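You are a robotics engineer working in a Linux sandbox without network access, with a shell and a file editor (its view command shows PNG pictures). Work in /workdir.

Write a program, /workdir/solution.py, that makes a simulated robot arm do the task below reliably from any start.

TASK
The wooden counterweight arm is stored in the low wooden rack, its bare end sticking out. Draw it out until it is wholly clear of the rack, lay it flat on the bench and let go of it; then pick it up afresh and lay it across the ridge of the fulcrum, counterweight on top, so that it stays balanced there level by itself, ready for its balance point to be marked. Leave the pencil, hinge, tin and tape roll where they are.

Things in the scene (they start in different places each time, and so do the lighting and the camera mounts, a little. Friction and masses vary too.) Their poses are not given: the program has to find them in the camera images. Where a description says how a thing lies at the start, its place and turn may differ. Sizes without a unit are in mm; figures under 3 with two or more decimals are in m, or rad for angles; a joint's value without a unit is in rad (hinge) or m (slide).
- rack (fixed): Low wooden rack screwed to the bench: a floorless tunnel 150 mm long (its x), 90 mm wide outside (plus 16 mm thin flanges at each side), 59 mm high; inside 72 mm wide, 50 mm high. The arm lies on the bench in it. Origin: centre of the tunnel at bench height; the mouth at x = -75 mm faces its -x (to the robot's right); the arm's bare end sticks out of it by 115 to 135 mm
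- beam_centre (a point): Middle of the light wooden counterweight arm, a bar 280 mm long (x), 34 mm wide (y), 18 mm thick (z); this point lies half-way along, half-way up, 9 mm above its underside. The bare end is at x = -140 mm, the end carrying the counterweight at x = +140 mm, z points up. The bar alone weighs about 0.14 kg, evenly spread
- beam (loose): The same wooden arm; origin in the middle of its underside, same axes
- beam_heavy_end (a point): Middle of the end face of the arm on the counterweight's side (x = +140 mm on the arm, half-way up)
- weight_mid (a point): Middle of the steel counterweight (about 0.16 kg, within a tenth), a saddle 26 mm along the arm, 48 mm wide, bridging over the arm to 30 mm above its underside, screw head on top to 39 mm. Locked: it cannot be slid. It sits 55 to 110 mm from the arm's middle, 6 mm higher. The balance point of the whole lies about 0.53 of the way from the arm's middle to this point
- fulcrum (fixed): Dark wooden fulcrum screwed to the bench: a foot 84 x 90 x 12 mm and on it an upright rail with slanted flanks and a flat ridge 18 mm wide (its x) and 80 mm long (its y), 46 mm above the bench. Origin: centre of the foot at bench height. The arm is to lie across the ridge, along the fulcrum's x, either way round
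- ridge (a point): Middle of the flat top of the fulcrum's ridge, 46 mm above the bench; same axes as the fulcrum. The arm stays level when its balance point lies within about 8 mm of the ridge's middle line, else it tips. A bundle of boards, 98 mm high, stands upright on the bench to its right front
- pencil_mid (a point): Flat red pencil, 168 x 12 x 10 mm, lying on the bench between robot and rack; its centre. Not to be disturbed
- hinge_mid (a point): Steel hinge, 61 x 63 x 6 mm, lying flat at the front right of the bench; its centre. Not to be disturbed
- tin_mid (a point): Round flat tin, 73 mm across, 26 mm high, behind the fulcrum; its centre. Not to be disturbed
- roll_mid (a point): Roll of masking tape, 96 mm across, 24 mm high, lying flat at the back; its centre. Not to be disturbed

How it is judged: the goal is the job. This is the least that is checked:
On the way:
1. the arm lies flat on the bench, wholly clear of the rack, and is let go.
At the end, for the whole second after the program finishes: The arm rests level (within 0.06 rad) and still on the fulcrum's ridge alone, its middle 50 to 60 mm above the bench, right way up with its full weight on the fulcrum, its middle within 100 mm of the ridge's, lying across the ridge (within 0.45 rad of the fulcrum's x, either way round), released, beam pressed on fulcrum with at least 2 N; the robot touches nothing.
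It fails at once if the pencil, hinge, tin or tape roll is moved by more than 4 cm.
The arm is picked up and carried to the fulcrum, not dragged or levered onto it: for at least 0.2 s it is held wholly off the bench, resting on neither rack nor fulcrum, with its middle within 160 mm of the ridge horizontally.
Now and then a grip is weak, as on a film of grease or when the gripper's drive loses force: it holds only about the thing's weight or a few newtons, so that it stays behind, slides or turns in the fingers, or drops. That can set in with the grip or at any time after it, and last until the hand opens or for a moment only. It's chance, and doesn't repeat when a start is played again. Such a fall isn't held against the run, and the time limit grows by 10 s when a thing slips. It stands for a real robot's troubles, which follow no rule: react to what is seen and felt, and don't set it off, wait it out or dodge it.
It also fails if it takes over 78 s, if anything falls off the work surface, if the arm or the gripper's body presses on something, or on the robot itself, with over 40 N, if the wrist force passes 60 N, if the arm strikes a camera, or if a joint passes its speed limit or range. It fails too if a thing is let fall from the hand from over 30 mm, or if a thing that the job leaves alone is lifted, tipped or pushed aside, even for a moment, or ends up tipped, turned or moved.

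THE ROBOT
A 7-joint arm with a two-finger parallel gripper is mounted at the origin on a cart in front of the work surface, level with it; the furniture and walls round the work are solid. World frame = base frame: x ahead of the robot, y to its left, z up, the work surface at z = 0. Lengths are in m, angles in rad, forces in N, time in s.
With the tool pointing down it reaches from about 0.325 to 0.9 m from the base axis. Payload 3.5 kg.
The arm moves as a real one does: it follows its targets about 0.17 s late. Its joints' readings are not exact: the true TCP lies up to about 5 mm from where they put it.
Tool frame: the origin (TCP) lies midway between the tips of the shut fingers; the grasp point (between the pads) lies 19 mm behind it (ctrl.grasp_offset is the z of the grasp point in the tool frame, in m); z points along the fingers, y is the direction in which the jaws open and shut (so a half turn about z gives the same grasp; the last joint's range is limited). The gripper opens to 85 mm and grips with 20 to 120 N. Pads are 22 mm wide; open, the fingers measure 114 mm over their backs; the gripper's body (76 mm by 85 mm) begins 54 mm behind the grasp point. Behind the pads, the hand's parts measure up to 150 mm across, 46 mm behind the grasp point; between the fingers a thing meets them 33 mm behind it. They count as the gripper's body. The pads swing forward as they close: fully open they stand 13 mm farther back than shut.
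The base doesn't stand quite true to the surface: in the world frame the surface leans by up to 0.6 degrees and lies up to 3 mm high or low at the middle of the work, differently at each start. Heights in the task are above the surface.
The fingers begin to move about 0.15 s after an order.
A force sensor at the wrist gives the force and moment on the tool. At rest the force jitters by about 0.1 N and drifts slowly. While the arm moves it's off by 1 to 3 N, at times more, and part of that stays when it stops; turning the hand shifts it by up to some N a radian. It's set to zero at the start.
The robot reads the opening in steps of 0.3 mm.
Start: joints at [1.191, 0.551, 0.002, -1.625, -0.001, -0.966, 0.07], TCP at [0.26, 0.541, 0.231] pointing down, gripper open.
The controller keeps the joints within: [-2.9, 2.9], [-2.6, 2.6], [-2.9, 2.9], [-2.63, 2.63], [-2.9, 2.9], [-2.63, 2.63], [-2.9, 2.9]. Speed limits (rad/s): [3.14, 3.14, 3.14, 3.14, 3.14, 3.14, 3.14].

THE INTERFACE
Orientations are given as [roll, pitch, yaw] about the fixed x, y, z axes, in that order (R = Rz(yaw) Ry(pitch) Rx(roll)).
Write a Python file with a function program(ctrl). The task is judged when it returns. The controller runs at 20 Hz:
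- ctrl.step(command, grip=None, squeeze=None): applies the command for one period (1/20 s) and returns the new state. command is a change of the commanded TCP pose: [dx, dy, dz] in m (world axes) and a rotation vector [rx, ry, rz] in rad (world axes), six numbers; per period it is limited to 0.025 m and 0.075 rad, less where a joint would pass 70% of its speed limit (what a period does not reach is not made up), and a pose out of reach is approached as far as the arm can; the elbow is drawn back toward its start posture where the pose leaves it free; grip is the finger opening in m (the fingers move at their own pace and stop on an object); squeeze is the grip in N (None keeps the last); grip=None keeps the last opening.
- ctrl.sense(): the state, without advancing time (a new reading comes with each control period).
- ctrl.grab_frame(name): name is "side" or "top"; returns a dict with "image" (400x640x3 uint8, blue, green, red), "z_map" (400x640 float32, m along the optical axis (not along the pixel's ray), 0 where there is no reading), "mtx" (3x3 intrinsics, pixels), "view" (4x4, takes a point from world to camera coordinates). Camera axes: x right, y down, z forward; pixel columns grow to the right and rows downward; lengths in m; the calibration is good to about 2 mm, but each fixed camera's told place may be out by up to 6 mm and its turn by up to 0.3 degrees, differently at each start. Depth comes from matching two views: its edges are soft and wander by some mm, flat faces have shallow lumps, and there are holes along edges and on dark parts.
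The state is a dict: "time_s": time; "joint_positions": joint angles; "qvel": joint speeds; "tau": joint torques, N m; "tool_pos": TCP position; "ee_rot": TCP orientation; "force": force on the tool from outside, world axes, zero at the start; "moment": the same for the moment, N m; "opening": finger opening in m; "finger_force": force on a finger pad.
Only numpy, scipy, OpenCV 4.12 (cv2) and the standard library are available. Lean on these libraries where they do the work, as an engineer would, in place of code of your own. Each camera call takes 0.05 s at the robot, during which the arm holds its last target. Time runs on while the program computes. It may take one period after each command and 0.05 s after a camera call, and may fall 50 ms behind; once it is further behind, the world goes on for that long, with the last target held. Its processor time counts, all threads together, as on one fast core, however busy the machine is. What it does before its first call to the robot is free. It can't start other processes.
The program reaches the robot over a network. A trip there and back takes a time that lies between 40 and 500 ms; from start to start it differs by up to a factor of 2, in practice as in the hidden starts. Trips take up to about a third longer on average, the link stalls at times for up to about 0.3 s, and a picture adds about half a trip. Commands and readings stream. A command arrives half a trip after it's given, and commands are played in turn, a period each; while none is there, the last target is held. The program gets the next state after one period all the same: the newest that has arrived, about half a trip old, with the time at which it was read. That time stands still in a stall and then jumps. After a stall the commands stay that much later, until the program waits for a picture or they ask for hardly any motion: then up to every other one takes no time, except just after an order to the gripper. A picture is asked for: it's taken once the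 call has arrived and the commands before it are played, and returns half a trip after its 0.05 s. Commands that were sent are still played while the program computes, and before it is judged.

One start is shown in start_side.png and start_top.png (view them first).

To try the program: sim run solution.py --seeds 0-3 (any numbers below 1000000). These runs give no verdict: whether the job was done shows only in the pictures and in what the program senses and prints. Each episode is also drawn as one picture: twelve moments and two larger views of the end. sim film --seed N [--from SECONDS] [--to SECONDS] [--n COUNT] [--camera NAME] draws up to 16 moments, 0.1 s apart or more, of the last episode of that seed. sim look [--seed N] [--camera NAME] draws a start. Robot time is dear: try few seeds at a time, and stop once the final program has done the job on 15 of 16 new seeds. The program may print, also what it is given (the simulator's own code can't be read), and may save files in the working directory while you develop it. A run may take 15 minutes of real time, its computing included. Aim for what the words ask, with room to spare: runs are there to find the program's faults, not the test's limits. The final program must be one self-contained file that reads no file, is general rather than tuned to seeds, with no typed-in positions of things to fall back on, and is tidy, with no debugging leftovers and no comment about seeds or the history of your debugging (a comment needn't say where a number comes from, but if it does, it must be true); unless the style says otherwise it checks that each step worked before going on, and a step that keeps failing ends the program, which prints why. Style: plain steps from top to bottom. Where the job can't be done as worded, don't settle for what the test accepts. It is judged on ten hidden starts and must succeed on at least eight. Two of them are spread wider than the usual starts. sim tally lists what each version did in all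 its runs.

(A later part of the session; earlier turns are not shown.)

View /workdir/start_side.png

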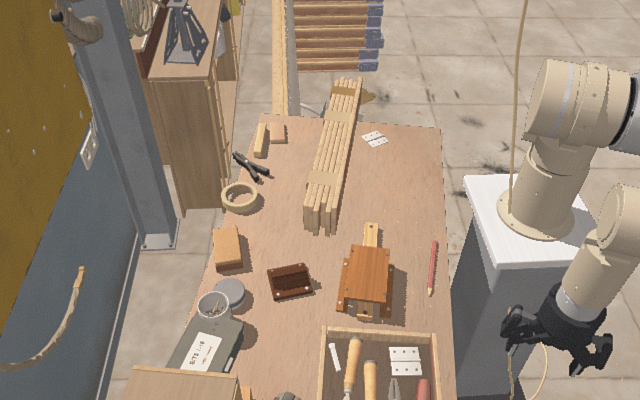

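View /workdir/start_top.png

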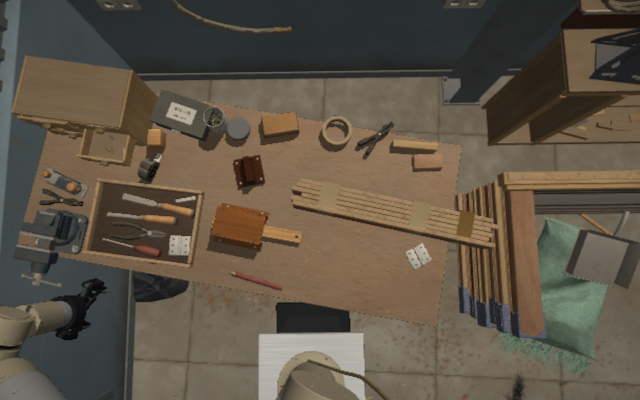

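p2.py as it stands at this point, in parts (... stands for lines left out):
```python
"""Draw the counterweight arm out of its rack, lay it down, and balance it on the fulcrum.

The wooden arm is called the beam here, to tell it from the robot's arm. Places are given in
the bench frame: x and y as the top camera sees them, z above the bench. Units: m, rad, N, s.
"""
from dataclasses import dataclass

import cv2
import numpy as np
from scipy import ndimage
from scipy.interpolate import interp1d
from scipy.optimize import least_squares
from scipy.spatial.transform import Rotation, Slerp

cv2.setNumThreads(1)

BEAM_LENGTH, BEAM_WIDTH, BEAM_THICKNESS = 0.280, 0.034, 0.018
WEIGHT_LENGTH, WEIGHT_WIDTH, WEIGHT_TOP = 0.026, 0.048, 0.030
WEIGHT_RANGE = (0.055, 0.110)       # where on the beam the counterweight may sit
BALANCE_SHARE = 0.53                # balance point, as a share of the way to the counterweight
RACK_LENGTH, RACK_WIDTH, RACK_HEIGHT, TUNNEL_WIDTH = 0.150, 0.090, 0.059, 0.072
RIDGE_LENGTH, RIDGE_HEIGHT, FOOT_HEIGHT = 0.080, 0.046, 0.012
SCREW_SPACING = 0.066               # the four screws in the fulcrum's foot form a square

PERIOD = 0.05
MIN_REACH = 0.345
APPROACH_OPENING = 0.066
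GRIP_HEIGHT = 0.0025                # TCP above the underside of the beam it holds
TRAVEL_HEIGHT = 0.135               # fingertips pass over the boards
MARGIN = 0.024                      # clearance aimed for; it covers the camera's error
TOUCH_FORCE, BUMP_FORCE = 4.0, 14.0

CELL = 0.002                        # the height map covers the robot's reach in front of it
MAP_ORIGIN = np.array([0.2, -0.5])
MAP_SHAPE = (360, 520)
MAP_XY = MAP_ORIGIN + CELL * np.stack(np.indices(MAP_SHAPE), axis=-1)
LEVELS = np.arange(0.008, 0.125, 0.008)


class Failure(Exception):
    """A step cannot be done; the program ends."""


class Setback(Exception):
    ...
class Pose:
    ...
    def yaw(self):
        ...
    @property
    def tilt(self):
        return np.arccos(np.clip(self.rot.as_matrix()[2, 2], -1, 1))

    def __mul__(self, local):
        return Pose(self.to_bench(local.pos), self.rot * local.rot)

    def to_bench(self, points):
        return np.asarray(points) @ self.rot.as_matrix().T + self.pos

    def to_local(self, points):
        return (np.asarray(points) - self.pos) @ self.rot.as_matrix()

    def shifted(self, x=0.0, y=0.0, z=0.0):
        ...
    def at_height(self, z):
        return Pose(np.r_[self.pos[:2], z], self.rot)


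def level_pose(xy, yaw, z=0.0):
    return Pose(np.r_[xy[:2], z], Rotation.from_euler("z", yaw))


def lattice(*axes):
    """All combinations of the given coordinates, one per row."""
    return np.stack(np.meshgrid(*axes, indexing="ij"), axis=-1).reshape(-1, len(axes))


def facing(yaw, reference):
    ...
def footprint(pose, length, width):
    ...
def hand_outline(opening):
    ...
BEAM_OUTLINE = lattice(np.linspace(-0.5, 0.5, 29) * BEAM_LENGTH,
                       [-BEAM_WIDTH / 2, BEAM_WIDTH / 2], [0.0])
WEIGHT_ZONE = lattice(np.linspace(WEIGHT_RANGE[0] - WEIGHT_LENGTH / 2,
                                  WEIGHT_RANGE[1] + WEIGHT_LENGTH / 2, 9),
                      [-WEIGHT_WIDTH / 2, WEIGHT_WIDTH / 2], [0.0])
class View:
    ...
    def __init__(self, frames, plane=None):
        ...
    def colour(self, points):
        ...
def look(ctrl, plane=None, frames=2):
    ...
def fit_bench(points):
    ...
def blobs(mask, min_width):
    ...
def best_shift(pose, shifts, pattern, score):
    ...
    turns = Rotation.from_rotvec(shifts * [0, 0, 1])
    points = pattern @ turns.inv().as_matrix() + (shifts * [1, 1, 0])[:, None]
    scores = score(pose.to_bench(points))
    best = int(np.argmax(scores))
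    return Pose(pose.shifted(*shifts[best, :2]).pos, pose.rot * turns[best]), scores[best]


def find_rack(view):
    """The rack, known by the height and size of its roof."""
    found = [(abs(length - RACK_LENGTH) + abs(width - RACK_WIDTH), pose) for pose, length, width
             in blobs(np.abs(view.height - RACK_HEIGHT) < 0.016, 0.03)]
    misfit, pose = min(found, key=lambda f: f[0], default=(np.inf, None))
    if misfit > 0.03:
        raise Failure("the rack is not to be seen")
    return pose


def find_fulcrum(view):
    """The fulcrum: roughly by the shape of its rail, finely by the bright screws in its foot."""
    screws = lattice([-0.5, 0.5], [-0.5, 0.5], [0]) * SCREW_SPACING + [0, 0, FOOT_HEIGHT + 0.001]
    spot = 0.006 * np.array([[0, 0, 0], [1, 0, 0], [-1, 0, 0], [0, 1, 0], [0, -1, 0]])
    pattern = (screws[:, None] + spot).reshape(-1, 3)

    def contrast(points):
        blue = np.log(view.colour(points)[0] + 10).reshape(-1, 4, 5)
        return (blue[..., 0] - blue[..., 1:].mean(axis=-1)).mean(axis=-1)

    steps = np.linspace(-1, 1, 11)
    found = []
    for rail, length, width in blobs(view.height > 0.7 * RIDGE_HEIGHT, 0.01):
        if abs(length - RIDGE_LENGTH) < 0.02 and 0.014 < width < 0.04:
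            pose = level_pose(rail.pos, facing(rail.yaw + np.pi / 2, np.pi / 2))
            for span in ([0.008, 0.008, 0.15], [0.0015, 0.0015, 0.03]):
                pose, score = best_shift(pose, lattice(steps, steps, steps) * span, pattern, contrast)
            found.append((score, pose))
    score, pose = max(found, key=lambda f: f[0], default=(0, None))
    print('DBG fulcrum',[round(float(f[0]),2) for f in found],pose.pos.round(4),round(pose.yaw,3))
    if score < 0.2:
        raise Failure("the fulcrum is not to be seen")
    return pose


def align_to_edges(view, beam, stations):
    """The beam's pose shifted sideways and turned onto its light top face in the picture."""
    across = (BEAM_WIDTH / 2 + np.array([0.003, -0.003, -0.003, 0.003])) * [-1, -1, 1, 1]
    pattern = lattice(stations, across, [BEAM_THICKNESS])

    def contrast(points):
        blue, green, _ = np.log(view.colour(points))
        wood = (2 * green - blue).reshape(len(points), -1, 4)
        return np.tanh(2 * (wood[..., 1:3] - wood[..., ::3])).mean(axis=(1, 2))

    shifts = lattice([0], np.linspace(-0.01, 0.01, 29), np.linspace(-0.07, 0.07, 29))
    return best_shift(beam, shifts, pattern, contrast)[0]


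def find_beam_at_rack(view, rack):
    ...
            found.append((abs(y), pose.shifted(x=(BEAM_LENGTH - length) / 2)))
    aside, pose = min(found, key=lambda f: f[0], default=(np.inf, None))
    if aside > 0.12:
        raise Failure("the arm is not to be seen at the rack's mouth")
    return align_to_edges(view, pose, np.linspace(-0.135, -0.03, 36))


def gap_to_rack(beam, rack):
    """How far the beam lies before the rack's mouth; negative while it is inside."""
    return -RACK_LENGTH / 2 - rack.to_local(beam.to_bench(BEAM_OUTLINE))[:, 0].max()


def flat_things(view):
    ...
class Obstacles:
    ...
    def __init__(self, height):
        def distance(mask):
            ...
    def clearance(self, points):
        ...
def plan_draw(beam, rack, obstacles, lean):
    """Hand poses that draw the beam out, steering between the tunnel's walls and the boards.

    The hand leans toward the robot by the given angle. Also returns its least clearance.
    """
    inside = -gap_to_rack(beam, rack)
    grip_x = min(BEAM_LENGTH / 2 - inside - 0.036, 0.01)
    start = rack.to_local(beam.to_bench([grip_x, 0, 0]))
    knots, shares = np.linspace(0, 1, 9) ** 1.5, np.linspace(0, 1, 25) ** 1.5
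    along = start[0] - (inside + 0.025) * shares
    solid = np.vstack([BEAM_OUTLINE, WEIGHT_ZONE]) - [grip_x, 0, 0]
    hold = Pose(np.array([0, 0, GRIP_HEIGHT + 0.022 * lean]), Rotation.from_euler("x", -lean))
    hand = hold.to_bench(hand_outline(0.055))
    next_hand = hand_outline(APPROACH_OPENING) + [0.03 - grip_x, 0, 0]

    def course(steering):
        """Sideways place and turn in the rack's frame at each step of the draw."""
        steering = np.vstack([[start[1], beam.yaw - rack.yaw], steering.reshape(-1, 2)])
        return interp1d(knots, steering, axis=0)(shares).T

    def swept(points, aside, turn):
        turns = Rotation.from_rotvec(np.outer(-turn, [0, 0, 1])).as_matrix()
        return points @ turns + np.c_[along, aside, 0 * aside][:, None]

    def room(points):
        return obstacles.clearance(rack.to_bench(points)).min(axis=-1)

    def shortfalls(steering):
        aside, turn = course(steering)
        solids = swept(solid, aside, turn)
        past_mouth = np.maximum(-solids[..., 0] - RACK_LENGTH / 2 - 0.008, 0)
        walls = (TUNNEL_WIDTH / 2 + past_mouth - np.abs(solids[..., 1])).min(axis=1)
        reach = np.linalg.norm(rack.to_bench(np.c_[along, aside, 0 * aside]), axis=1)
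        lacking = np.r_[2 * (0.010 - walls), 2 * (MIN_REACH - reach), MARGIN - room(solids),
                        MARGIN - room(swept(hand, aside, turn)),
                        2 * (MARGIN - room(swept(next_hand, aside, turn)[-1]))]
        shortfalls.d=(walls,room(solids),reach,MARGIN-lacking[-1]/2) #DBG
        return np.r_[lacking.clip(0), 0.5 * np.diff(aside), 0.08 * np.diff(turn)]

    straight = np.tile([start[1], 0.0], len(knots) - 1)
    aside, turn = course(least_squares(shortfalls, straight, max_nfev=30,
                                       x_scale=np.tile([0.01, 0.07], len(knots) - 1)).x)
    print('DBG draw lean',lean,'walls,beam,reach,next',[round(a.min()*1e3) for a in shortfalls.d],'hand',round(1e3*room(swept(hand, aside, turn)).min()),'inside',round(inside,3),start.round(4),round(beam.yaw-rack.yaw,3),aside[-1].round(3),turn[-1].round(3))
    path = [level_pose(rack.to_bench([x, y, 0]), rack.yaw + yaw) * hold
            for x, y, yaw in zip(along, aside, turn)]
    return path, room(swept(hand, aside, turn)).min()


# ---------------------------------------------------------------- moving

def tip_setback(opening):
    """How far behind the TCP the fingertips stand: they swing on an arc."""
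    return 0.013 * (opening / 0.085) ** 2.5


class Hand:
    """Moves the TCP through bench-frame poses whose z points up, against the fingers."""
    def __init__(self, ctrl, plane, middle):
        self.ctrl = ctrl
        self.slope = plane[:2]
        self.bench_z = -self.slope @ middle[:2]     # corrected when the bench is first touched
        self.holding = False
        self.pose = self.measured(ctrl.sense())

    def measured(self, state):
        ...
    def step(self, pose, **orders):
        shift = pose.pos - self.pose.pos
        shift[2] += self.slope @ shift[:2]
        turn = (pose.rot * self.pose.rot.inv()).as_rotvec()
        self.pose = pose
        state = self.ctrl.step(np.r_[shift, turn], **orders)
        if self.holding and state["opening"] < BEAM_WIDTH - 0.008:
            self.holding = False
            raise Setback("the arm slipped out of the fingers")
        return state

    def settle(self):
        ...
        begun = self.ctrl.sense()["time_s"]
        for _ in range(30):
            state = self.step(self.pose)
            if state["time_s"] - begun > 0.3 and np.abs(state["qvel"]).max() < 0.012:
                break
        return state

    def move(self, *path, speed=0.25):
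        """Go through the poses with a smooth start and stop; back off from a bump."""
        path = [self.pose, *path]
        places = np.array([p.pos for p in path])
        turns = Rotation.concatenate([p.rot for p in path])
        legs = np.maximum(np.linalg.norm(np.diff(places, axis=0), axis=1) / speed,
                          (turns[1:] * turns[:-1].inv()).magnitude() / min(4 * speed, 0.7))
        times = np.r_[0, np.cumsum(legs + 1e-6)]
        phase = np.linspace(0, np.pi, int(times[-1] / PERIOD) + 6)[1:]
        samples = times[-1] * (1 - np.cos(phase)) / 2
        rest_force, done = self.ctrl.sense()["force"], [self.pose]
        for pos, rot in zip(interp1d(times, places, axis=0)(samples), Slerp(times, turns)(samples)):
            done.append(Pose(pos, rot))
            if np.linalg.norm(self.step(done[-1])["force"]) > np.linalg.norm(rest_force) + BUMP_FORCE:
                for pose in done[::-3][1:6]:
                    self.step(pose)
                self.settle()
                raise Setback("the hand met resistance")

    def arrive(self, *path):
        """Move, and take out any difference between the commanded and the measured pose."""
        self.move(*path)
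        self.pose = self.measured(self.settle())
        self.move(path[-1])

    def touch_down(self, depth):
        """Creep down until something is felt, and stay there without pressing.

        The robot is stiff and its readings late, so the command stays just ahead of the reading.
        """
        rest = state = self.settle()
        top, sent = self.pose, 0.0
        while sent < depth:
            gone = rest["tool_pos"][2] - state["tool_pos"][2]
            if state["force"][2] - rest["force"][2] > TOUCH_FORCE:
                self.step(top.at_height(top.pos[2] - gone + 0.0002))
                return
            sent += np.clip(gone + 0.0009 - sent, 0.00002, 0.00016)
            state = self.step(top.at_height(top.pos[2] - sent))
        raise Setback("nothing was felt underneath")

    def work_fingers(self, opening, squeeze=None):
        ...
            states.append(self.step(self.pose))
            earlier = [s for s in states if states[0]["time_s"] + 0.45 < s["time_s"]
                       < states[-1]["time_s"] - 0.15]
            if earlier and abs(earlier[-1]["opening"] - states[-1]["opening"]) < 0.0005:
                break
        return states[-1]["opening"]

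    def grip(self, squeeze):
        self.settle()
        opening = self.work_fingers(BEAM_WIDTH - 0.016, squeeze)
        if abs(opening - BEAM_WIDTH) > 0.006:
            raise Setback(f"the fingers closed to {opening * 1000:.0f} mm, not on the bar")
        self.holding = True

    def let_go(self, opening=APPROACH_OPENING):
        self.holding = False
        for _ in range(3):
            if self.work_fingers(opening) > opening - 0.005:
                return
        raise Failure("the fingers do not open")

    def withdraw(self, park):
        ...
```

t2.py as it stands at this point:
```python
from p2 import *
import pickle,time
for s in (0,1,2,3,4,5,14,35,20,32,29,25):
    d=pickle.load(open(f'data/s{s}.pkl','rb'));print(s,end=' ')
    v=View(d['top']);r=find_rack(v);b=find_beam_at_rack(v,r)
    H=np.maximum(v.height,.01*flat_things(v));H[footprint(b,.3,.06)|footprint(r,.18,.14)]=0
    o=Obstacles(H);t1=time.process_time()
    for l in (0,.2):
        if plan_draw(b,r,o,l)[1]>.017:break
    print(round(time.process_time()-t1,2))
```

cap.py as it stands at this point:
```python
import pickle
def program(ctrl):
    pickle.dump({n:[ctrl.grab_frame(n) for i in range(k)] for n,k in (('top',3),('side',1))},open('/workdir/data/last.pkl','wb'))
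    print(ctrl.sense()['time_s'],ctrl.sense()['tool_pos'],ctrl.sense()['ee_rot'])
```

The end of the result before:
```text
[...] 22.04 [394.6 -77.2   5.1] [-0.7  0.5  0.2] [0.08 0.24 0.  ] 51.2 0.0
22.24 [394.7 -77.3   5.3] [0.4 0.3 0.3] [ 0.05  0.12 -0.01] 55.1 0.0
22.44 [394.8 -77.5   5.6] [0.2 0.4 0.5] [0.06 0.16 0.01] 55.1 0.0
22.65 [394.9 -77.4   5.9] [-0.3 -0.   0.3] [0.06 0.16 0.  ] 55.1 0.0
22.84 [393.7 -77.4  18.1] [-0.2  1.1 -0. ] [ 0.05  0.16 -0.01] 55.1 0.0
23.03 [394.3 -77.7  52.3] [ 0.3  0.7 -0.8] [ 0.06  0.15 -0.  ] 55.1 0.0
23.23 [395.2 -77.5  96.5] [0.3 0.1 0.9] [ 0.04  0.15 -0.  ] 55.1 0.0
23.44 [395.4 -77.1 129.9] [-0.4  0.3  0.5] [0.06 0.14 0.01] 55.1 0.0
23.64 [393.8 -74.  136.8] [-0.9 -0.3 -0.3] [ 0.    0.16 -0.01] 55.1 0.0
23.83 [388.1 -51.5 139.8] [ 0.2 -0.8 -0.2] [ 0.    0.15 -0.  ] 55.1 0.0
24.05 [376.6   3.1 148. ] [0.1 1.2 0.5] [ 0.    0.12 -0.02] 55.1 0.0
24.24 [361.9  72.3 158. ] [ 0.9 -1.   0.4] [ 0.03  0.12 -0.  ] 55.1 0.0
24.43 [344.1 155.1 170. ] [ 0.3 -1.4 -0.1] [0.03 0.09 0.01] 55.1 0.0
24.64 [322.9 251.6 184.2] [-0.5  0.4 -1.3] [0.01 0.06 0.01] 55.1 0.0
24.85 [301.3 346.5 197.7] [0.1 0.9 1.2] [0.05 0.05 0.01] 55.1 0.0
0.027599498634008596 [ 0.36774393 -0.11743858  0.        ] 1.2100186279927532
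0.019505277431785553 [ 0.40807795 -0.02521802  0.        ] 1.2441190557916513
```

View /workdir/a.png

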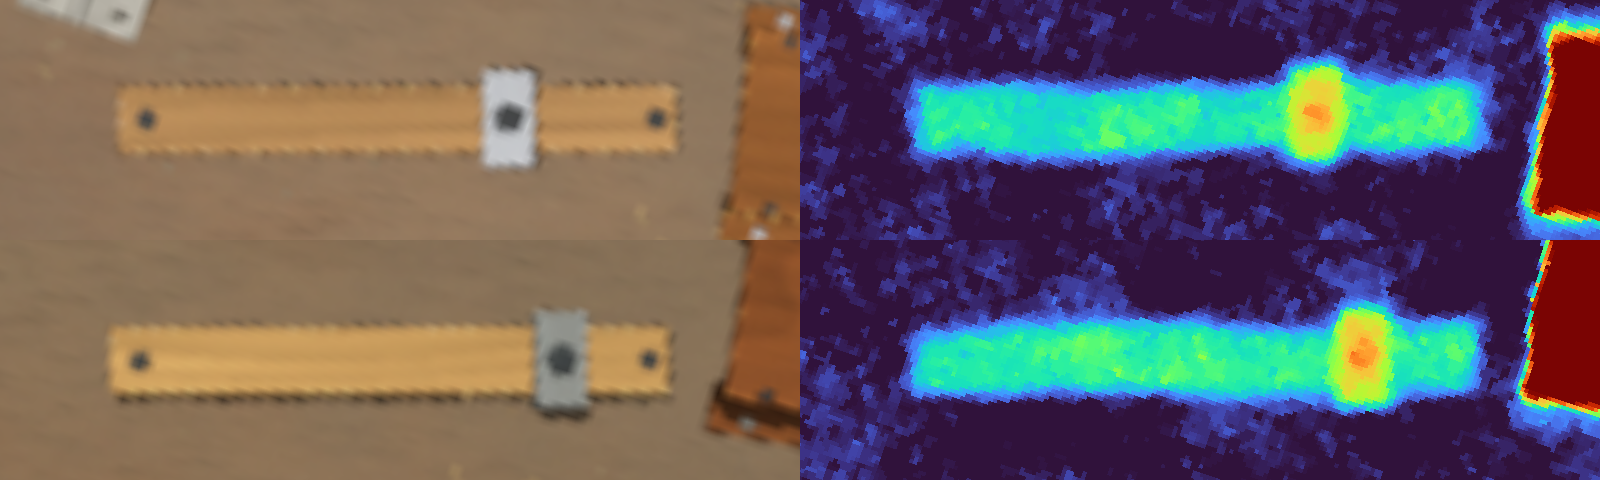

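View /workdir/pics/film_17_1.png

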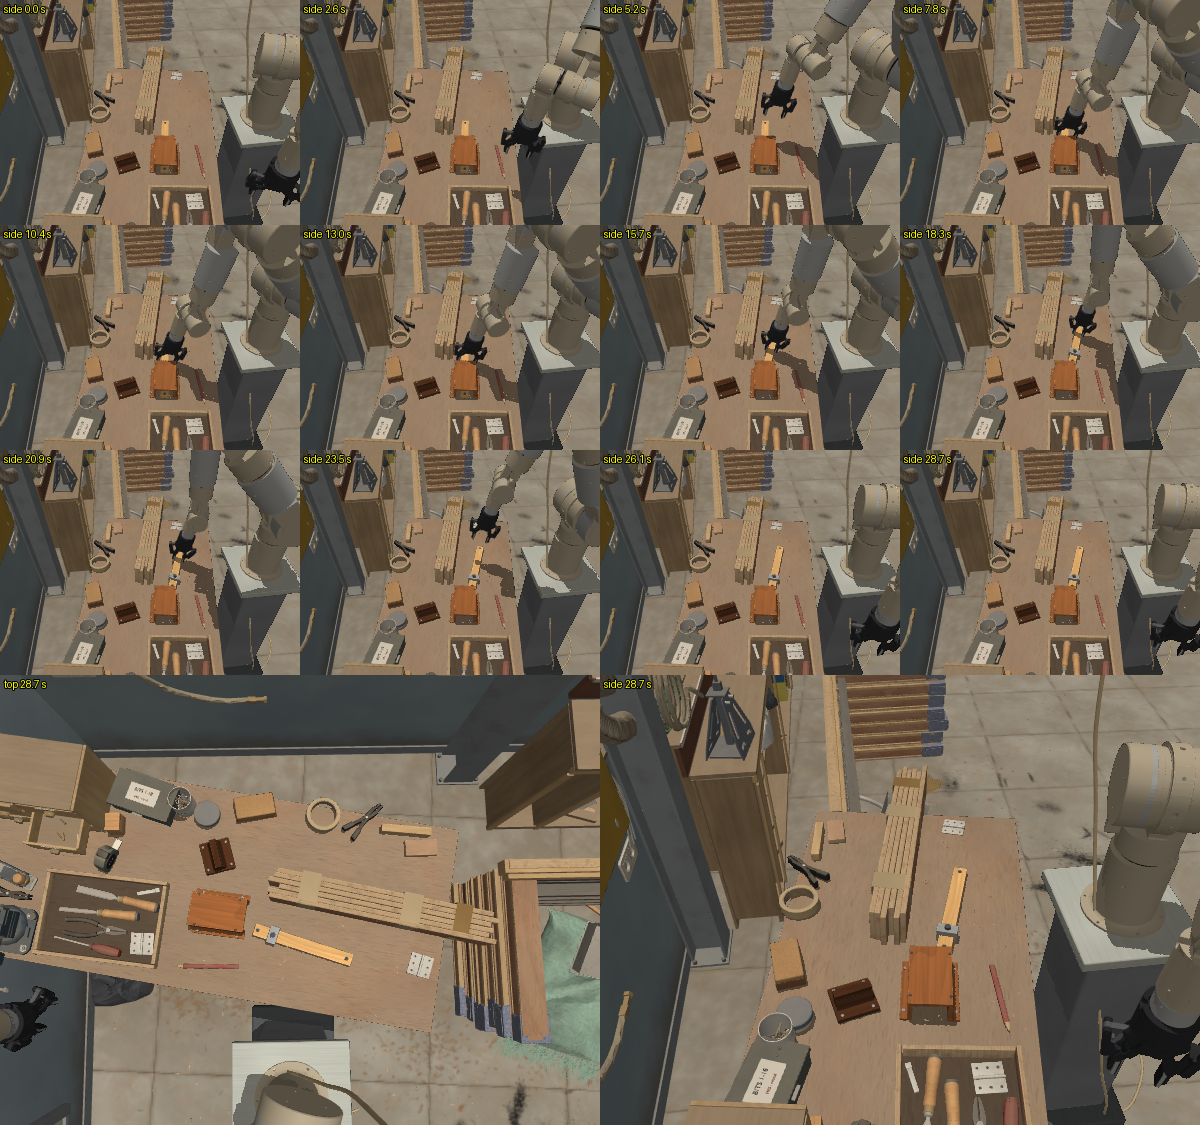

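```bash
cd /workdir; python3 - <<'E'
s=open('p2.py').read()
def rep(a,b):
    global s
    assert s.count(a)==1,a
    s=s.replace(a,b)
rep('Rotation, Slerp\n','Rotation, Slerp\nfrom scipy.stats import siegelslopes\n')
rep('WEIGHT_LENGTH, WEIGHT_WIDTH, WEIGHT_TOP = 0.026, 0.048, 0.030\n','''PINS = np.array([[-0.126, 0, BEAM_THICKNESS],       # dark pins near the bare and the heavy end
                 [0.129, 0, BEAM_THICKNESS]])
WEIGHT_LENGTH, WEIGHT_WIDTH, WEIGHT_SCREW_TOP = 0.026, 0.048, 0.039
''')
rep('APPROACH_OPENING = 0.066\n','''PARK = (0.32, 0.30, 0.22)           # with the TCP here the top camera sees the whole work
APPROACH_OPENING, RELEASE_OPENING, SQUEEZE = 0.066, 0.055, 35.0
''')
rep('''    def to_bench(self''','''    def inverse(self):
        return Pose(self.to_local(np.zeros(3)), self.rot.inv())

    def to_bench(self''')
rep('def lattice','''def pitched(pivot, angle):
    """The motion that turns by the angle about the y axis through the pivot."""
    rot = Rotation.from_euler("y", angle)
    return Pose(pivot - rot.apply(pivot), rot)


def lattice''')
a=s.index('def find_fulcrum');b=s.index('def align_to_edges')
s=s[:a]+'''def find_fulcrum(view):
    """The fulcrum: roughly by the shape of its rail, finely by the bright screws in its foot."""
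    screws = lattice([-0.5, 0.5], [-0.5, 0.5], [0]) * SCREW_SPACING + [0, 0, FOOT_HEIGHT]
    found = [align_to_spots(view, level_pose(rail.pos, facing(rail.yaw + np.pi / 2, np.pi / 2)),
                            screws, [0.008, 0.008, 0.15], bright=True)
             for rail, length, width in blobs(view.height > 0.7 * RIDGE_HEIGHT, 0.01)
             if abs(length - RIDGE_LENGTH) < 0.02 and 0.014 < width < 0.04]
    pose, score = max(found, key=lambda f: f[1], default=(None, 0))
    print('DBG fulcrum',[round(float(f[1]),2) for f in found],pose.pos.round(4),round(pose.yaw,3))
    if score < MIN_CONTRAST:
        raise Failure("the fulcrum is not to be seen")
    return pose


'''+s[b:]
rep('def find_rack','''def align_to_spots(view, pose, spots, span, bright=False, radius=0.007):
    """The pose, within the (x, y, yaw) span, that puts its spots on small dark or bright dots.

    Also returns their contrast with their surroundings.
    """
    angles = np.arange(6) * np.pi / 3
    ring = np.vstack([np.zeros(3), radius * np.c_[np.cos(angles), np.sin(angles), 0 * angles]])
    pattern = (np.asarray(spots)[:, None] + ring).reshape(-1, 3)

    def contrast(points):
        blue, _, red = np.log(view.colour(points) + 10)
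        value = (blue if bright else -red).reshape(len(points), len(spots), -1)
        excess = value[..., :1] - value[..., 1:]
        return (excess.mean(axis=-1) + excess.min(axis=-1)).mean(axis=-1) / 2

    for fineness in (1, 0.15):
        shifts = lattice(*[np.unique(np.linspace(-s, s, 15)) * fineness for s in span])
        pose, score = best_shift(pose, shifts, pattern, contrast)
    return pose, score


def find_rack''')
rep('LEVELS = np.arange(0.008, 0.125, 0.008)\n','''LEVELS = np.arange(0.008, 0.125, 0.008)             # heights at which obstacles are outlined
MIN_CONTRAST = 0.2                  # log of the brightness ratio that makes a screw or a pin
''')
rep('def gap_to_rack','''def find_loose_beam(view, scenery):
    """The whole beam, flat or propped on something, and where along it the counterweight sits."""
    found = [b for b in blobs(view.height - scenery > BEAM_THICKNESS / 2, 0.014) if b[1] > 0.18]
    if not found:
        raise Failure("the arm is not to be seen")
    axis, length, _ = max(found, key=lambda b: b[1])
    x, y, z = axis.to_local(view.points).T
    spine = (np.abs(x) < length / 2 - 0.008) & (np.abs(y) < 0.006)
    x, z = x[spine], z[spine]
    slope, top = siegelslopes(z, x)
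    hump = np.abs(z - top - slope * x - 0.016) < 0.008
    if hump.sum() < 8:
        raise Failure("the arm does not lie with its counterweight on top")
    weight_x = np.median(x[hump]) * np.hypot(1, slope)
    if abs(slope) < 0.03 and abs(top - BEAM_THICKNESS) < 0.004:
        slope, top = 0.0, BEAM_THICKNESS
    beam = axis.at_height(top) * pitched(np.zeros(3), -np.arctan(slope))
    beam = beam * level_pose(np.zeros(2), 0 if weight_x > 0 else np.pi, -BEAM_THICKNESS)
    weight = beam.to_bench([abs(weight_x), 0, 0])
    beam, pin_score = align_to_spots(view, beam, PINS, [0.02, 0.008, 0.05])
    weight, screw_score = align_to_spots(view, beam.shifted(x=beam.to_local(weight)[0]),
                                         [[0, 0, WEIGHT_SCREW_TOP]], [0.015, 0.004, 0], radius=0.01)
    print('DBG beam',beam.pos.round(4),beam.rot.as_euler('xyz').round(3),'w',round(weight_x,4),beam.to_local(weight.pos).round(4),'scores %.2f %.2f'%(pin_score,screw_score))
    if min(pin_score, screw_score) < MIN_CONTRAST:
        raise Failure("the arm does not lie with its counterweight on top")
    return beam, beam.to_local(weight.pos)[0]


def find_held_beam(view, scenery, expected, grip_x):
    """The beam in the hand, from the part toward its bare end that the robot does not hide."""
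    cells = np.rint((view.points[:, :2] - MAP_ORIGIN) / CELL).astype(int)
    pivot = np.array([grip_x, 0, BEAM_THICKNESS])
    new = view.points[view.points[:, 2] > scenery[tuple(cells.T)] + 0.012]
    x, y, z = (expected.to_local(new) - pivot).T
    along = (x < -0.06) & (np.hypot(x, z) < grip_x + BEAM_LENGTH / 2 - 0.015) & (np.abs(y) < 0.035)
    if along.sum() < 40:
        raise Setback("the arm is not seen in the hand")
    aside = np.median(y[along])
    spine = along & (np.abs(y - aside) < 0.008)
    pitch = np.median(np.arctan2(z[spine], -x[spine]))
    beam = expected.shifted(y=aside) * pitched(pivot, pitch if abs(pitch) > 0.04 else 0)
    beam, score = align_to_spots(view, beam, PINS[:1], [0.028, 0.008, 0])
    print('DBG held pitch %.3f score %.2f n %d'%(pitch,score,along.sum()),expected.to_local(beam.pos).round(4))
    if score < MIN_CONTRAST:
        raise Setback("the arm has shifted in the hand")
    return beam


def gap_to_rack''')
rep('hand_outline(0.055)','hand_outline(RELEASE_OPENING)')
rep('''

# ---------------------------------------------------------------- moving''','''

def plan_grip(beam, weight_x, obstacles):
    """The hand's pose on the beam: as near the balance point as weight and obstacles allow."""
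    propped = beam.pos[2] > 0.002
    stations = np.arange(min(BALANCE_SHARE * weight_x, weight_x - 0.038), -0.08, -0.005)
    # The outline is raised over a prop so that the prop itself does not count as an obstacle.
    hands = hand_outline(APPROACH_OPENING) + lattice(stations, [0], [0.017 * propped])[:, None]
    room = obstacles.clearance(beam.to_bench(hands)).min(axis=1)
    best = np.argmax(np.minimum(room, MARGIN / 2))
    print('DBG grip',stations[best].round(4),'room',room[best].round(3))
    if room[best] < 0.003:
        raise Failure("there is no room for the hand where the arm lies")
    return level_pose([stations[best], 0], 0, GRIP_HEIGHT + 0.002 * propped)


def plan_rest(fulcrum, balance_x, hold, obstacles):
    """The beam's pose on the ridge: as square and as central as the things around allow."""
    solid = np.vstack([BEAM_OUTLINE, WEIGHT_ZONE, hold.to_bench(hand_outline(RELEASE_OPENING))])
    options = []
    for aside, turn in lattice(np.linspace(-0.018, 0.018, 7), np.linspace(-0.32, 0.32, 17)):
        pose = (fulcrum * level_pose([0, aside], turn, RIDGE_HEIGHT)).shifted(x=-balance_x)
        room = obstacles.clearance(pose.to_bench(solid)).min()
        options.append((10 * max(0.018 - room, 0) + np.hypot(aside, 0.1 * turn), room, pose))
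    _, room, pose = min(options, key=lambda option: option[0])
    print('DBG rest room %.3f turn %.2f'%(room,pose.yaw-fulcrum.yaw),fulcrum.to_local(pose.to_bench([balance_x,0,0])).round(3))
    if room < 0.002:
        raise Failure("there is no room for the arm on the fulcrum")
    return pose


# ---------------------------------------------------------------- moving''')
rep('speed=0.25):','speed=0.36):')
a=s.index('    def arrive');b=s.index('    def touch_down')
s=s[:a]+'''    def hover_over(self, grip):
        """Go above a grip with open fingers, and take the pose afresh from the robot's reading."""
        self.step(self.pose, grip=APPROACH_OPENING)
        rise = max(TRAVEL_HEIGHT - grip.pos[2], 0.05) / np.cos(grip.tilt)
        self.move(grip.shifted(z=rise))
        self.pose = self.measured(self.settle())
        self.step(grip.shifted(z=rise))

    def feel_bench(self, grip):
        """Learn the bench's height by touching it with the open fingers astride the beam."""
        tips = grip.rot.apply(lattice([0], [-0.04, 0.04], [tip_setback(APPROACH_OPENING)]))
        touching = grip.at_height(-tips[:, 2].min())
        self.move(touching.at_height(touching.pos[2] + 0.008), speed=0.11)
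        if not self.touch_down(0.02):
            raise Setback("the bench was not felt")
        error = self.pose.pos[2] - touching.pos[2]
        print('DBG bench %.4f'%error)
        self.bench_z += error
        self.pose, self.knows_bench = touching, True

'''+s[b:]
rep('self.holding = False\n        self.pose','self.knows_bench = self.holding = False\n        self.pose')
rep('''0.0002))
                return
''','''0.0002))
                return True
''')
rep('raise Setback("nothing was felt underneath")','return False')
rep('felt, and stay there without pressing.','felt, and stay there; False if nothing is.')
rep('0.0009 - sent, 0.00002, 0.00016','0.001 - sent, 0.00002, 0.0002')
rep('def grip(self, squeeze)','def grip(self)');rep('0.016, squeeze)','0.016, SQUEEZE)')
a=s.index('    def let_go')
s=s[:a]+'''    def let_go(self):
        self.holding = False
        opening = max(RELEASE_OPENING, self.ctrl.sense()["opening"])
        for _ in range(3):
            if self.work_fingers(opening) > opening - 0.005:
                return
        raise Failure("the fingers do not open")

    def rise(self):
        self.move(self.pose.at_height(max(TRAVEL_HEIGHT, self.pose.pos[2] + 0.04)), speed=0.16)

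    def withdraw(self):
        """Let go, rise straight up, and leave the camera's view."""
        self.let_go()
        self.rise()
        self.move(level_pose(PARK, np.pi / 2, PARK[2]))
        self.settle()


# ---------------------------------------------------------------- the job

def draw_out(hand, beam, rack, obstacles):
    """Grip the beam before the rack's mouth, draw it clear and set it on the bench."""
    path, room = plan_draw(beam, rack, obstacles, lean=0.0)
    if room < 0.7 * MARGIN:
        leaning_path, leaning_room = plan_draw(beam, rack, obstacles, lean=0.2)
        if leaning_room > room + 0.004:
            path, room = leaning_path, leaning_room
    if room < -0.002:
        raise Failure("there is no room for the hand to draw the arm out")
    hand.hover_over(path[0])
    if not hand.knows_bench:
        hand.feel_bench(path[0])
    hand.move(path[0], speed=0.11)
    hand.grip()
    hand.move(*[pose.at_height(pose.pos[2] + 0.002) for pose in path], speed=0.075)
    hand.touch_down(0.004)


def put_back(hand, grip):
    """Return the held beam to where it was picked up."""
    hand.rise()
    hand.move(grip.at_height(hand.pose.pos[2]), speed=0.2)
    hand.move(grip.at_height(grip.pos[2] + 0.012), speed=0.08)
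    hand.touch_down(0.016)


def lay_on_ridge(hand, grip, hold, rest, plane, scenery):
    """Carry the gripped beam over the ridge, correct its place by sight and set it down."""
    above = rest.shifted(z=0.018) * hold
    height = max(TRAVEL_HEIGHT, grip.pos[2] + 0.04)
    hand.move(grip.at_height(height), speed=0.16)
    hand.move(above.at_height(height), speed=0.25)
    hand.move(above, speed=0.11)
    hand.settle()
    seen = find_held_beam(look(hand.ctrl, plane, frames=1), scenery,
                          hand.pose * hold.inverse(), hold.pos[0])
    target = rest * seen.inverse() * hand.pose
    gap = 0.014 if seen.tilt > 0.01 else 0.004      # a beam that has turned may also hang lower
    hand.move(target.at_height(target.pos[2] + gap), speed=0.05)
    if not hand.touch_down(gap + 0.012):
        raise Setback("the ridge was not felt")
    print('DBG ridge touch %.4f'%(hand.pose.pos[2]-target.pos[2]))


def do_job(ctrl):
    # 1. Survey the bench.
    view = look(ctrl, frames=3)
    plane = view.plane
    rack, fulcrum = find_rack(view), find_fulcrum(view)
    beam = find_beam_at_rack(view, rack)
    at_rack, at_fulcrum = footprint(rack, 0.17, 0.14), footprint(fulcrum, 0.06, 0.11)
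    scenery = np.maximum(view.height, 0.01 * flat_things(view))
    scenery[footprint(beam, 0.3, 0.055) & (scenery < 0.03)] = 0
    hand = Hand(ctrl, plane, beam.pos)

    # 2. Draw the beam out, let go, and see that it lies clear of the rack.
    obstacles = Obstacles(np.where(at_rack, 0, scenery))
    for _ in range(TRIES):
        try:
            draw_out(hand, beam, rack, obstacles)
        except Setback as setback:
            print(f"Drawing out: {setback}.")
        hand.withdraw()
        view = look(ctrl, plane)
        beam = find_beam_at_rack(view, rack)
        print('DBG gap %.3f t %.1f'%(gap_to_rack(beam, rack),ctrl.sense()['time_s']))
        if gap_to_rack(beam, rack) > 0.008:
            break
        print("The arm is not yet clear of the rack.")
    else:
        raise Failure("the arm could not be drawn clear of the rack")

    # 3. Pick it up afresh, lay it on the ridge, let go, and see that it stays level.
    obstacles, round_fulcrum = Obstacles(scenery), Obstacles(np.where(at_fulcrum, 0, scenery))
    beam, weight_x = find_loose_beam(view, scenery)
    balance_x = BALANCE_SHARE * weight_x
    for _ in range(TRIES):
        hold = plan_grip(beam, weight_x, obstacles)
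        rest = plan_rest(fulcrum, balance_x, hold, round_fulcrum)
        grip, laid = beam * hold, False
        try:
            hand.hover_over(grip)
            hand.move(grip, speed=0.1)
            hand.grip()
            lay_on_ridge(hand, grip, hold, rest, plane, scenery)
            laid = True
        except Setback as setback:
            print(f"Carrying: {setback}.")
            if hand.holding:
                with suppress(Setback):
                    put_back(hand, grip)
        hand.withdraw()
        beam, _ = find_loose_beam(look(ctrl, plane), scenery)
        across, along, height = fulcrum.to_local(beam.to_bench([balance_x, 0, 0]))
        if (beam.tilt < 0.04 and abs(height - RIDGE_HEIGHT) < 0.006 and abs(across) < 0.015
                and abs(along) < 0.03 and abs(facing(beam.yaw - fulcrum.yaw, 0)) < 0.4):
            print(f"The arm rests level, its balance point {across * 1000:+.1f} mm from the "
                  "ridge's middle line.")
            return
        print("The arm does not rest level on the ridge.")
        if laid and beam.tilt > 0.1:
            balance_x -= 0.003 * np.sign(beam.rot.apply([1, 0, 0])[2])  # toward the end that sank
    raise Failure("the arm could not be balanced on the ridge")


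def program(ctrl):
    try:
        do_job(ctrl)
    except (Failure, Setback) as reason:
        print(f"Stopped: {reason}.")
'''
rep('from dataclasses','from contextlib import suppress\nfrom dataclasses')
rep('PERIOD = 0.05\n','PERIOD = 0.05\nTRIES = 3\n')
open('dev.py','w').write(s)
E
cat > mk.sh <<'E'
grep -v DBG dev.py > solution.py
sed 's/^def program/def program0/' dev.py > run.py
cat >> run.py <<'F'

def program(ctrl):
    import pickle
    L=[];F=[]
    class C:
        sense=staticmethod(ctrl.sense)
        def step(s,*a,**k): r=ctrl.step(*a,**k);L.append(r);return r
        def grab_frame(s,n): r=ctrl.grab_frame(n);F.append(r);return r
    try: program0(C())
    finally:
        fn='/workdir/data/r%d.pkl'%int(abs(F[0]['view'][0,3])*1e6);print(fn);pickle.dump((L,F),open(fn,'wb'))
F
E
sh mk.sh; cat > t3.py <<'E'
from dev import *
import pickle
for s in (0,1,2,3,4,5,14,35,20,32,29,25):
    find_fulcrum(View(pickle.load(open(f'data/s{s}.pkl','rb'))['top']))
for s in (29,1):
    L,F=pickle.load(open(f'data/d{s}.pkl','rb'));view=View(F[:3]);beam=find_beam_at_rack(view,find_rack(view))
    scenery = np.maximum(view.height, 0.01 * flat_things(view))
    scenery[footprint(beam, 0.3, 0.055) & (scenery < 0.03)] = 0
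    find_loose_beam(View(F[3:],view.plane),scenery)
E
python3 t3.py && sim run run.py --seeds 0-2
```

```text
DBG fulcrum [1.22] [0.6215 0.1489 0.    ] 1.54
DBG fulcrum [1.14] [0.6592 0.2041 0.    ] 1.818
DBG fulcrum [1.14] [0.6652 0.2256 0.    ] 1.772
DBG fulcrum [1.07] [0.614  0.1657 0.    ] 1.733
DBG fulcrum [1.07] [0.6517 0.1182 0.    ] 1.794
DBG fulcrum [1.01, 0.04] [0.6654 0.2076 0.    ] 1.858
DBG fulcrum [1.25] [0.6826 0.1011 0.    ] 1.791
DBG fulcrum [0.9] [0.6884 0.0483 0.    ] 1.67
DBG fulcrum [1.23, 0.01] [0.6342 0.1513 0.    ] 1.566
DBG fulcrum [1.12] [0.666  0.2711 0.    ] 1.839
DBG fulcrum [1.21, 0.06] [0.5974 0.2029 0.    ] 1.852
DBG fulcrum [1.04] [0.6155 0.264  0.    ] 1.811
DBG beam [ 0.3676 -0.1182  0.    ] [0.    0.    1.212] w 0.0574 [0.0556 0.0004 0.    ] scores 0.81 0.89
DBG beam [ 0.4069 -0.0292  0.    ] [0.    0.    1.241] w 0.083 [0.0843 0.0012 0.    ] scores 0.93 0.69
seed 0: ran (36.77 s, 0.37 s of it while the program computed)
  peaks (forces smoothed over 0.04 s; joint_speed as a share of its limit): {'wrist_N': 29.78, 'joint_speed': 0.4}
  printed:
    DBG fulcrum [1.22, 0.05] [0.6218 0.1489 0.    ] 1.537
    DBG draw lean 0.0 walls,beam,reach,next [5, 11, 377, 58] hand 41 inside 0.165 [-0.1111  0.0058  0.    ] 0.004 0.007 -0.029
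    DBG bench 0.0047
    DBG gap 0.016 t 19.9
    DBG beam [ 0.3842 -0.0459  0.    ] [0.    0.    1.272] w 0.0828 [ 0.0826 -0.0008  0.    ] scores 0.80 0.82
    DBG grip 0.0438 room 0.054
    DBG rest room 0.022 turn 0.24 [-0.    -0.018  0.046]
    DBG held pitch -0.004 score 0.81 n 476 [-0.0052 -0.0022  0.    ]
    DBG ridge touch 0.0002
    DBG beam [0.6519 0.1058 0.0445] [-0.    -0.006  1.766] w 0.0788 [ 0.0828  0.0017 -0.    ] scores 0.84 0.78
    The arm rests level, its balance point +0.6 mm from the ridge's middle line.
    /workdir/data/r9235.pkl
seed 1: ran (39.07 s, 0.76 s of it while the program computed)
  peaks (forces smoothed over 0.04 s; joint_speed as a share of its limit): {'wrist_N': 15.8, 'joint_speed': 0.43}
  printed:
    DBG fulcrum [1.14] [0.6591 0.2041 0.    ] 1.815
    DBG draw lean 0.0 walls,beam,reach,next [3, 11, 411, 18] hand 3 inside 0.153 [-0.1112  0.0019  0.    ] -0.011 0.052 -0.134
    DBG draw lean 0.2 walls,beam,reach,next [5, 11, 407, 20] hand 13 inside 0.153 [-0.1112  0.0019  0.    ] -0.011 0.056 -0.165
    DBG bench 0.0013
    DBG gap 0.024 t 21.9
    DBG beam [ 0.4096 -0.0338  0.    ] [0.    0.    1.242] w 0.0834 [0.0847 0.001  0.    ] scores 0.97 0.69
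    DBG grip 0.0449 room 0.023
    DBG rest room 0.065 turn 0.00 [0.    0.    0.046]
    DBG held pitch 0.004 score 0.96 n 493 [-0.0006 -0.0005  0.    ]
    DBG ridge touch 0.0001
    DBG beam [0.6713 0.1622 0.0448] [ 0.    -0.01   1.825] w 0.0813 [0.0837 0.0034 0.    ] scores 0.81 0.66
    The arm rests level, its balance point +1.3 mm from the ridge's middle line.
    /workdir/data/r14977.pkl
seed 2: ran (36.48 s, 0.53 s of it while the program computed)
  peaks (forces smoothed over 0.04 s; joint_speed as a share of its limit): {'wrist_N': 12.14, 'joint_speed': 0.36}
  printed:
    DBG fulcrum [1.14] [0.6652 0.2254 0.    ] 1.774
    DBG draw lean 0.0 walls,beam,reach,next [10, 11, 400, 44] hand 35 inside 0.157 [-0.1113  0.0036  0.    ] -0.021 0.005 -0.015
    DBG bench 0.0018
    DBG gap 0.020 t 20.6
    DBG beam [0.4151 0.0024 0.    ] [0.    0.    1.311] w 0.0658 [ 0.0658 -0.0013  0.    ] scores 0.87 0.76
    DBG grip 0.0278 room 0.041
    DBG rest room 0.061 turn 0.00 [0.    0.    0.046]
    DBG held pitch 0.006 score 0.74 n 366 [-0.0046 -0.0079  0.    ]
    DBG ridge touch -0.0005
    DBG beam [0.6731 0.1903 0.0445] [-0.    -0.011  1.769] w 0.0648 [0.0674 0.0046 0.    ] scores 0.79 0.71
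    The arm rests level, its balance point -1.1 mm from the ridge's middle line.
    /workdir/data/r3712.pkl
seed 0 drawn, picture: /workdir/pics/film_20_0.png
seed 1 drawn, picture: /workdir/pics/film_20_1.png
seed 2 drawn, picture: /workdir/pics/film_20_2.png
3 run
```

View /workdir/pics/film_20_0.png

```bash
cd /workdir; cat > pk.py <<'E'
import pickle,sys,numpy as np
np.set_printoptions(suppress=True,linewidth=200)
L=pickle.load(open(sys.argv[1],'rb'))[0]
f=np.array([np.linalg.norm(s['force']) for s in L]);k=np.convolve(f>float(sys.argv[2]),np.ones(7),'same')>0
for s,a in zip(L,k):
    if a:print('%.2f'%s['time_s'],(s['tool_pos']*1e3).round(1),s['force'].round(1),s['moment'].round(2),round(s['opening']*1e3,1),round(s['finger_force'],1))
E
python3 pk.py data/r9235.pkl 11
```

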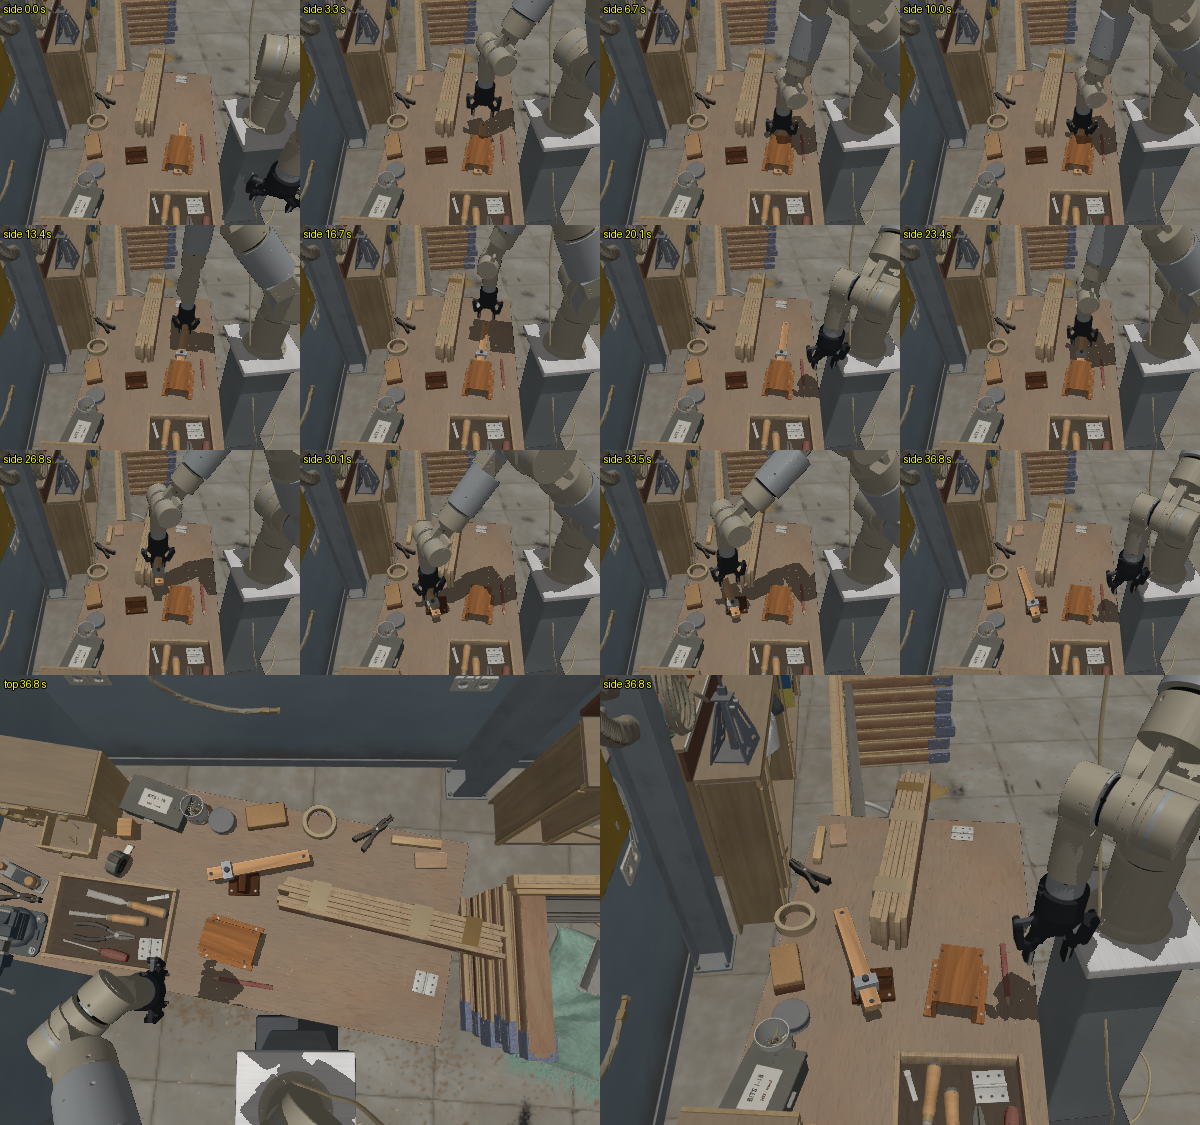

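```text
8.61 [413.5  77.7  -2.8] [-0.9  0.5  4. ] [ 0.14  0.19 -0.01] 65.9 1.9
8.66 [413.5  77.7  -2.8] [-1.   0.8  6.9] [ 0.22  0.33 -0.02] 65.9 3.6
8.70 [413.5  77.7  -2.8] [-0.9  1.1  8.7] [ 0.27  0.4  -0.02] 65.9 4.4
8.76 [413.5  77.7  -2.9] [-1.   1.5 11.9] [ 0.36  0.53 -0.03] 65.9 5.9
8.80 [413.5  77.7  -2.9] [-1.1  1.5 13.7] [ 0.4   0.61 -0.04] 65.9 6.8
8.84 [413.5  77.7  -2.9] [-1.3  1.7 14.4] [ 0.44  0.64 -0.04] 65.9 7.1
8.89 [413.5  77.7  -2.9] [-1.5  1.8 13.1] [ 0.46  0.63 -0.05] 65.9 6.5
8.95 [413.5  77.7  -2.8] [-1.5  0.9  3.4] [ 0.2   0.22 -0.03] 65.9 1.7
9.00 [413.4  77.6  -2.3] [-0.7 -0.2 -0.2] [0.01 0.03 0.01] 65.9 0.0
9.06 [413.   77.5  -0.6] [-1.6 -0.3 -0.2] [-0.    0.04 -0.  ] 65.9 0.0
11.07 [421.1  64.2   8.7] [-0.9  1.2 -0.8] [0.15 0.07 0.03] 33.8 7.7
11.15 [419.8  59.7   8.8] [-1.1  1.1 -0.6] [ 0.14 -0.01  0.02] 33.8 7.6
11.20 [418.9  56.7   9.1] [-0.1  1.9 -1.7] [ 0.09 -0.12 -0.04] 33.0 35.6
11.24 [416.9  53.8   8.9] [-1.1  5.  14.5] [ 0.85 -0.08  0.04] 33.0 37.6
11.30 [414.5  49.7   8.8] [-1.2  1.8  9.5] [ 0.52 -0.12 -0.02] 33.0 36.9
11.34 [412.7  46.7   8.8] [-0.4  2.2  4.3] [ 0.36 -0.09 -0.  ] 33.0 36.3
11.40 [410.2  42.5   8.8] [0.1 1.5 4.1] [ 0.37 -0.07  0.01] 33.0 36.3
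14.75 [ 361.9 -105.6    8. ] [-0.4  2.8  8.9] [ 0.5  -0.07  0.01] 33.0 36.8
14.81 [ 361.9 -105.6    8. ] [-0.1  3.   8.8] [ 0.5  -0.08  0.01] 33.0 36.8
14.86 [ 361.9 -105.6    8. ] [-0.4  3.   9.6] [ 0.53 -0.07  0.01] 33.0 36.9
14.90 [ 361.9 -105.6    8. ] [-0.6  3.2 11.8] [ 0.59 -0.06 -0.  ] 33.0 37.1
14.94 [ 361.9 -105.6    8. ] [-0.5  3.6 14.9] [ 0.68 -0.05  0.01] 33.0 37.5
15.00 [ 361.9 -105.6    8. ] [-0.5  4.4 19.6] [ 0.82 -0.04  0.01] 33.0 38.0
15.04 [ 361.9 -105.6    8. ] [-0.7  5.  23.1] [ 0.92 -0.03  0.02] 33.0 38.4
15.08 [ 361.9 -105.6    8. ] [-0.7  5.7 26.6] [ 1.02 -0.01  0.01] 33.0 38.8
15.14 [ 361.9 -105.6    8. ] [-0.7  6.1 29.5] [1.11 0.01 0.01] 33.0 39.1
15.19 [ 361.9 -105.6    8. ] [-0.5  6.2 29.2] [1.15 0.01 0.02] 33.0 39.1
15.25 [ 361.9 -105.6    8. ] [-0.2  5.4 25.3] [ 0.98 -0.09  0.01] 33.0 38.7
15.29 [ 361.9 -105.6    8. ] [-0.3  4.9 20.5] [ 0.86 -0.11  0.01] 33.0 38.2
15.36 [ 361.4 -105.7    7.4] [-0.6  0.1 -0.8] [0.02 0.04 0.01] 40.2 0.0
15.41 [ 361.3 -105.9    7.6] [-0.9 -0.3  0.4] [-0.01  0.06 -0.  ] 47.6 0.0
15.43 [ 361.5 -105.9    7.8] [-0.7  0.2  0.2] [-0.01  0.03 -0.  ] 51.2 0.0
```

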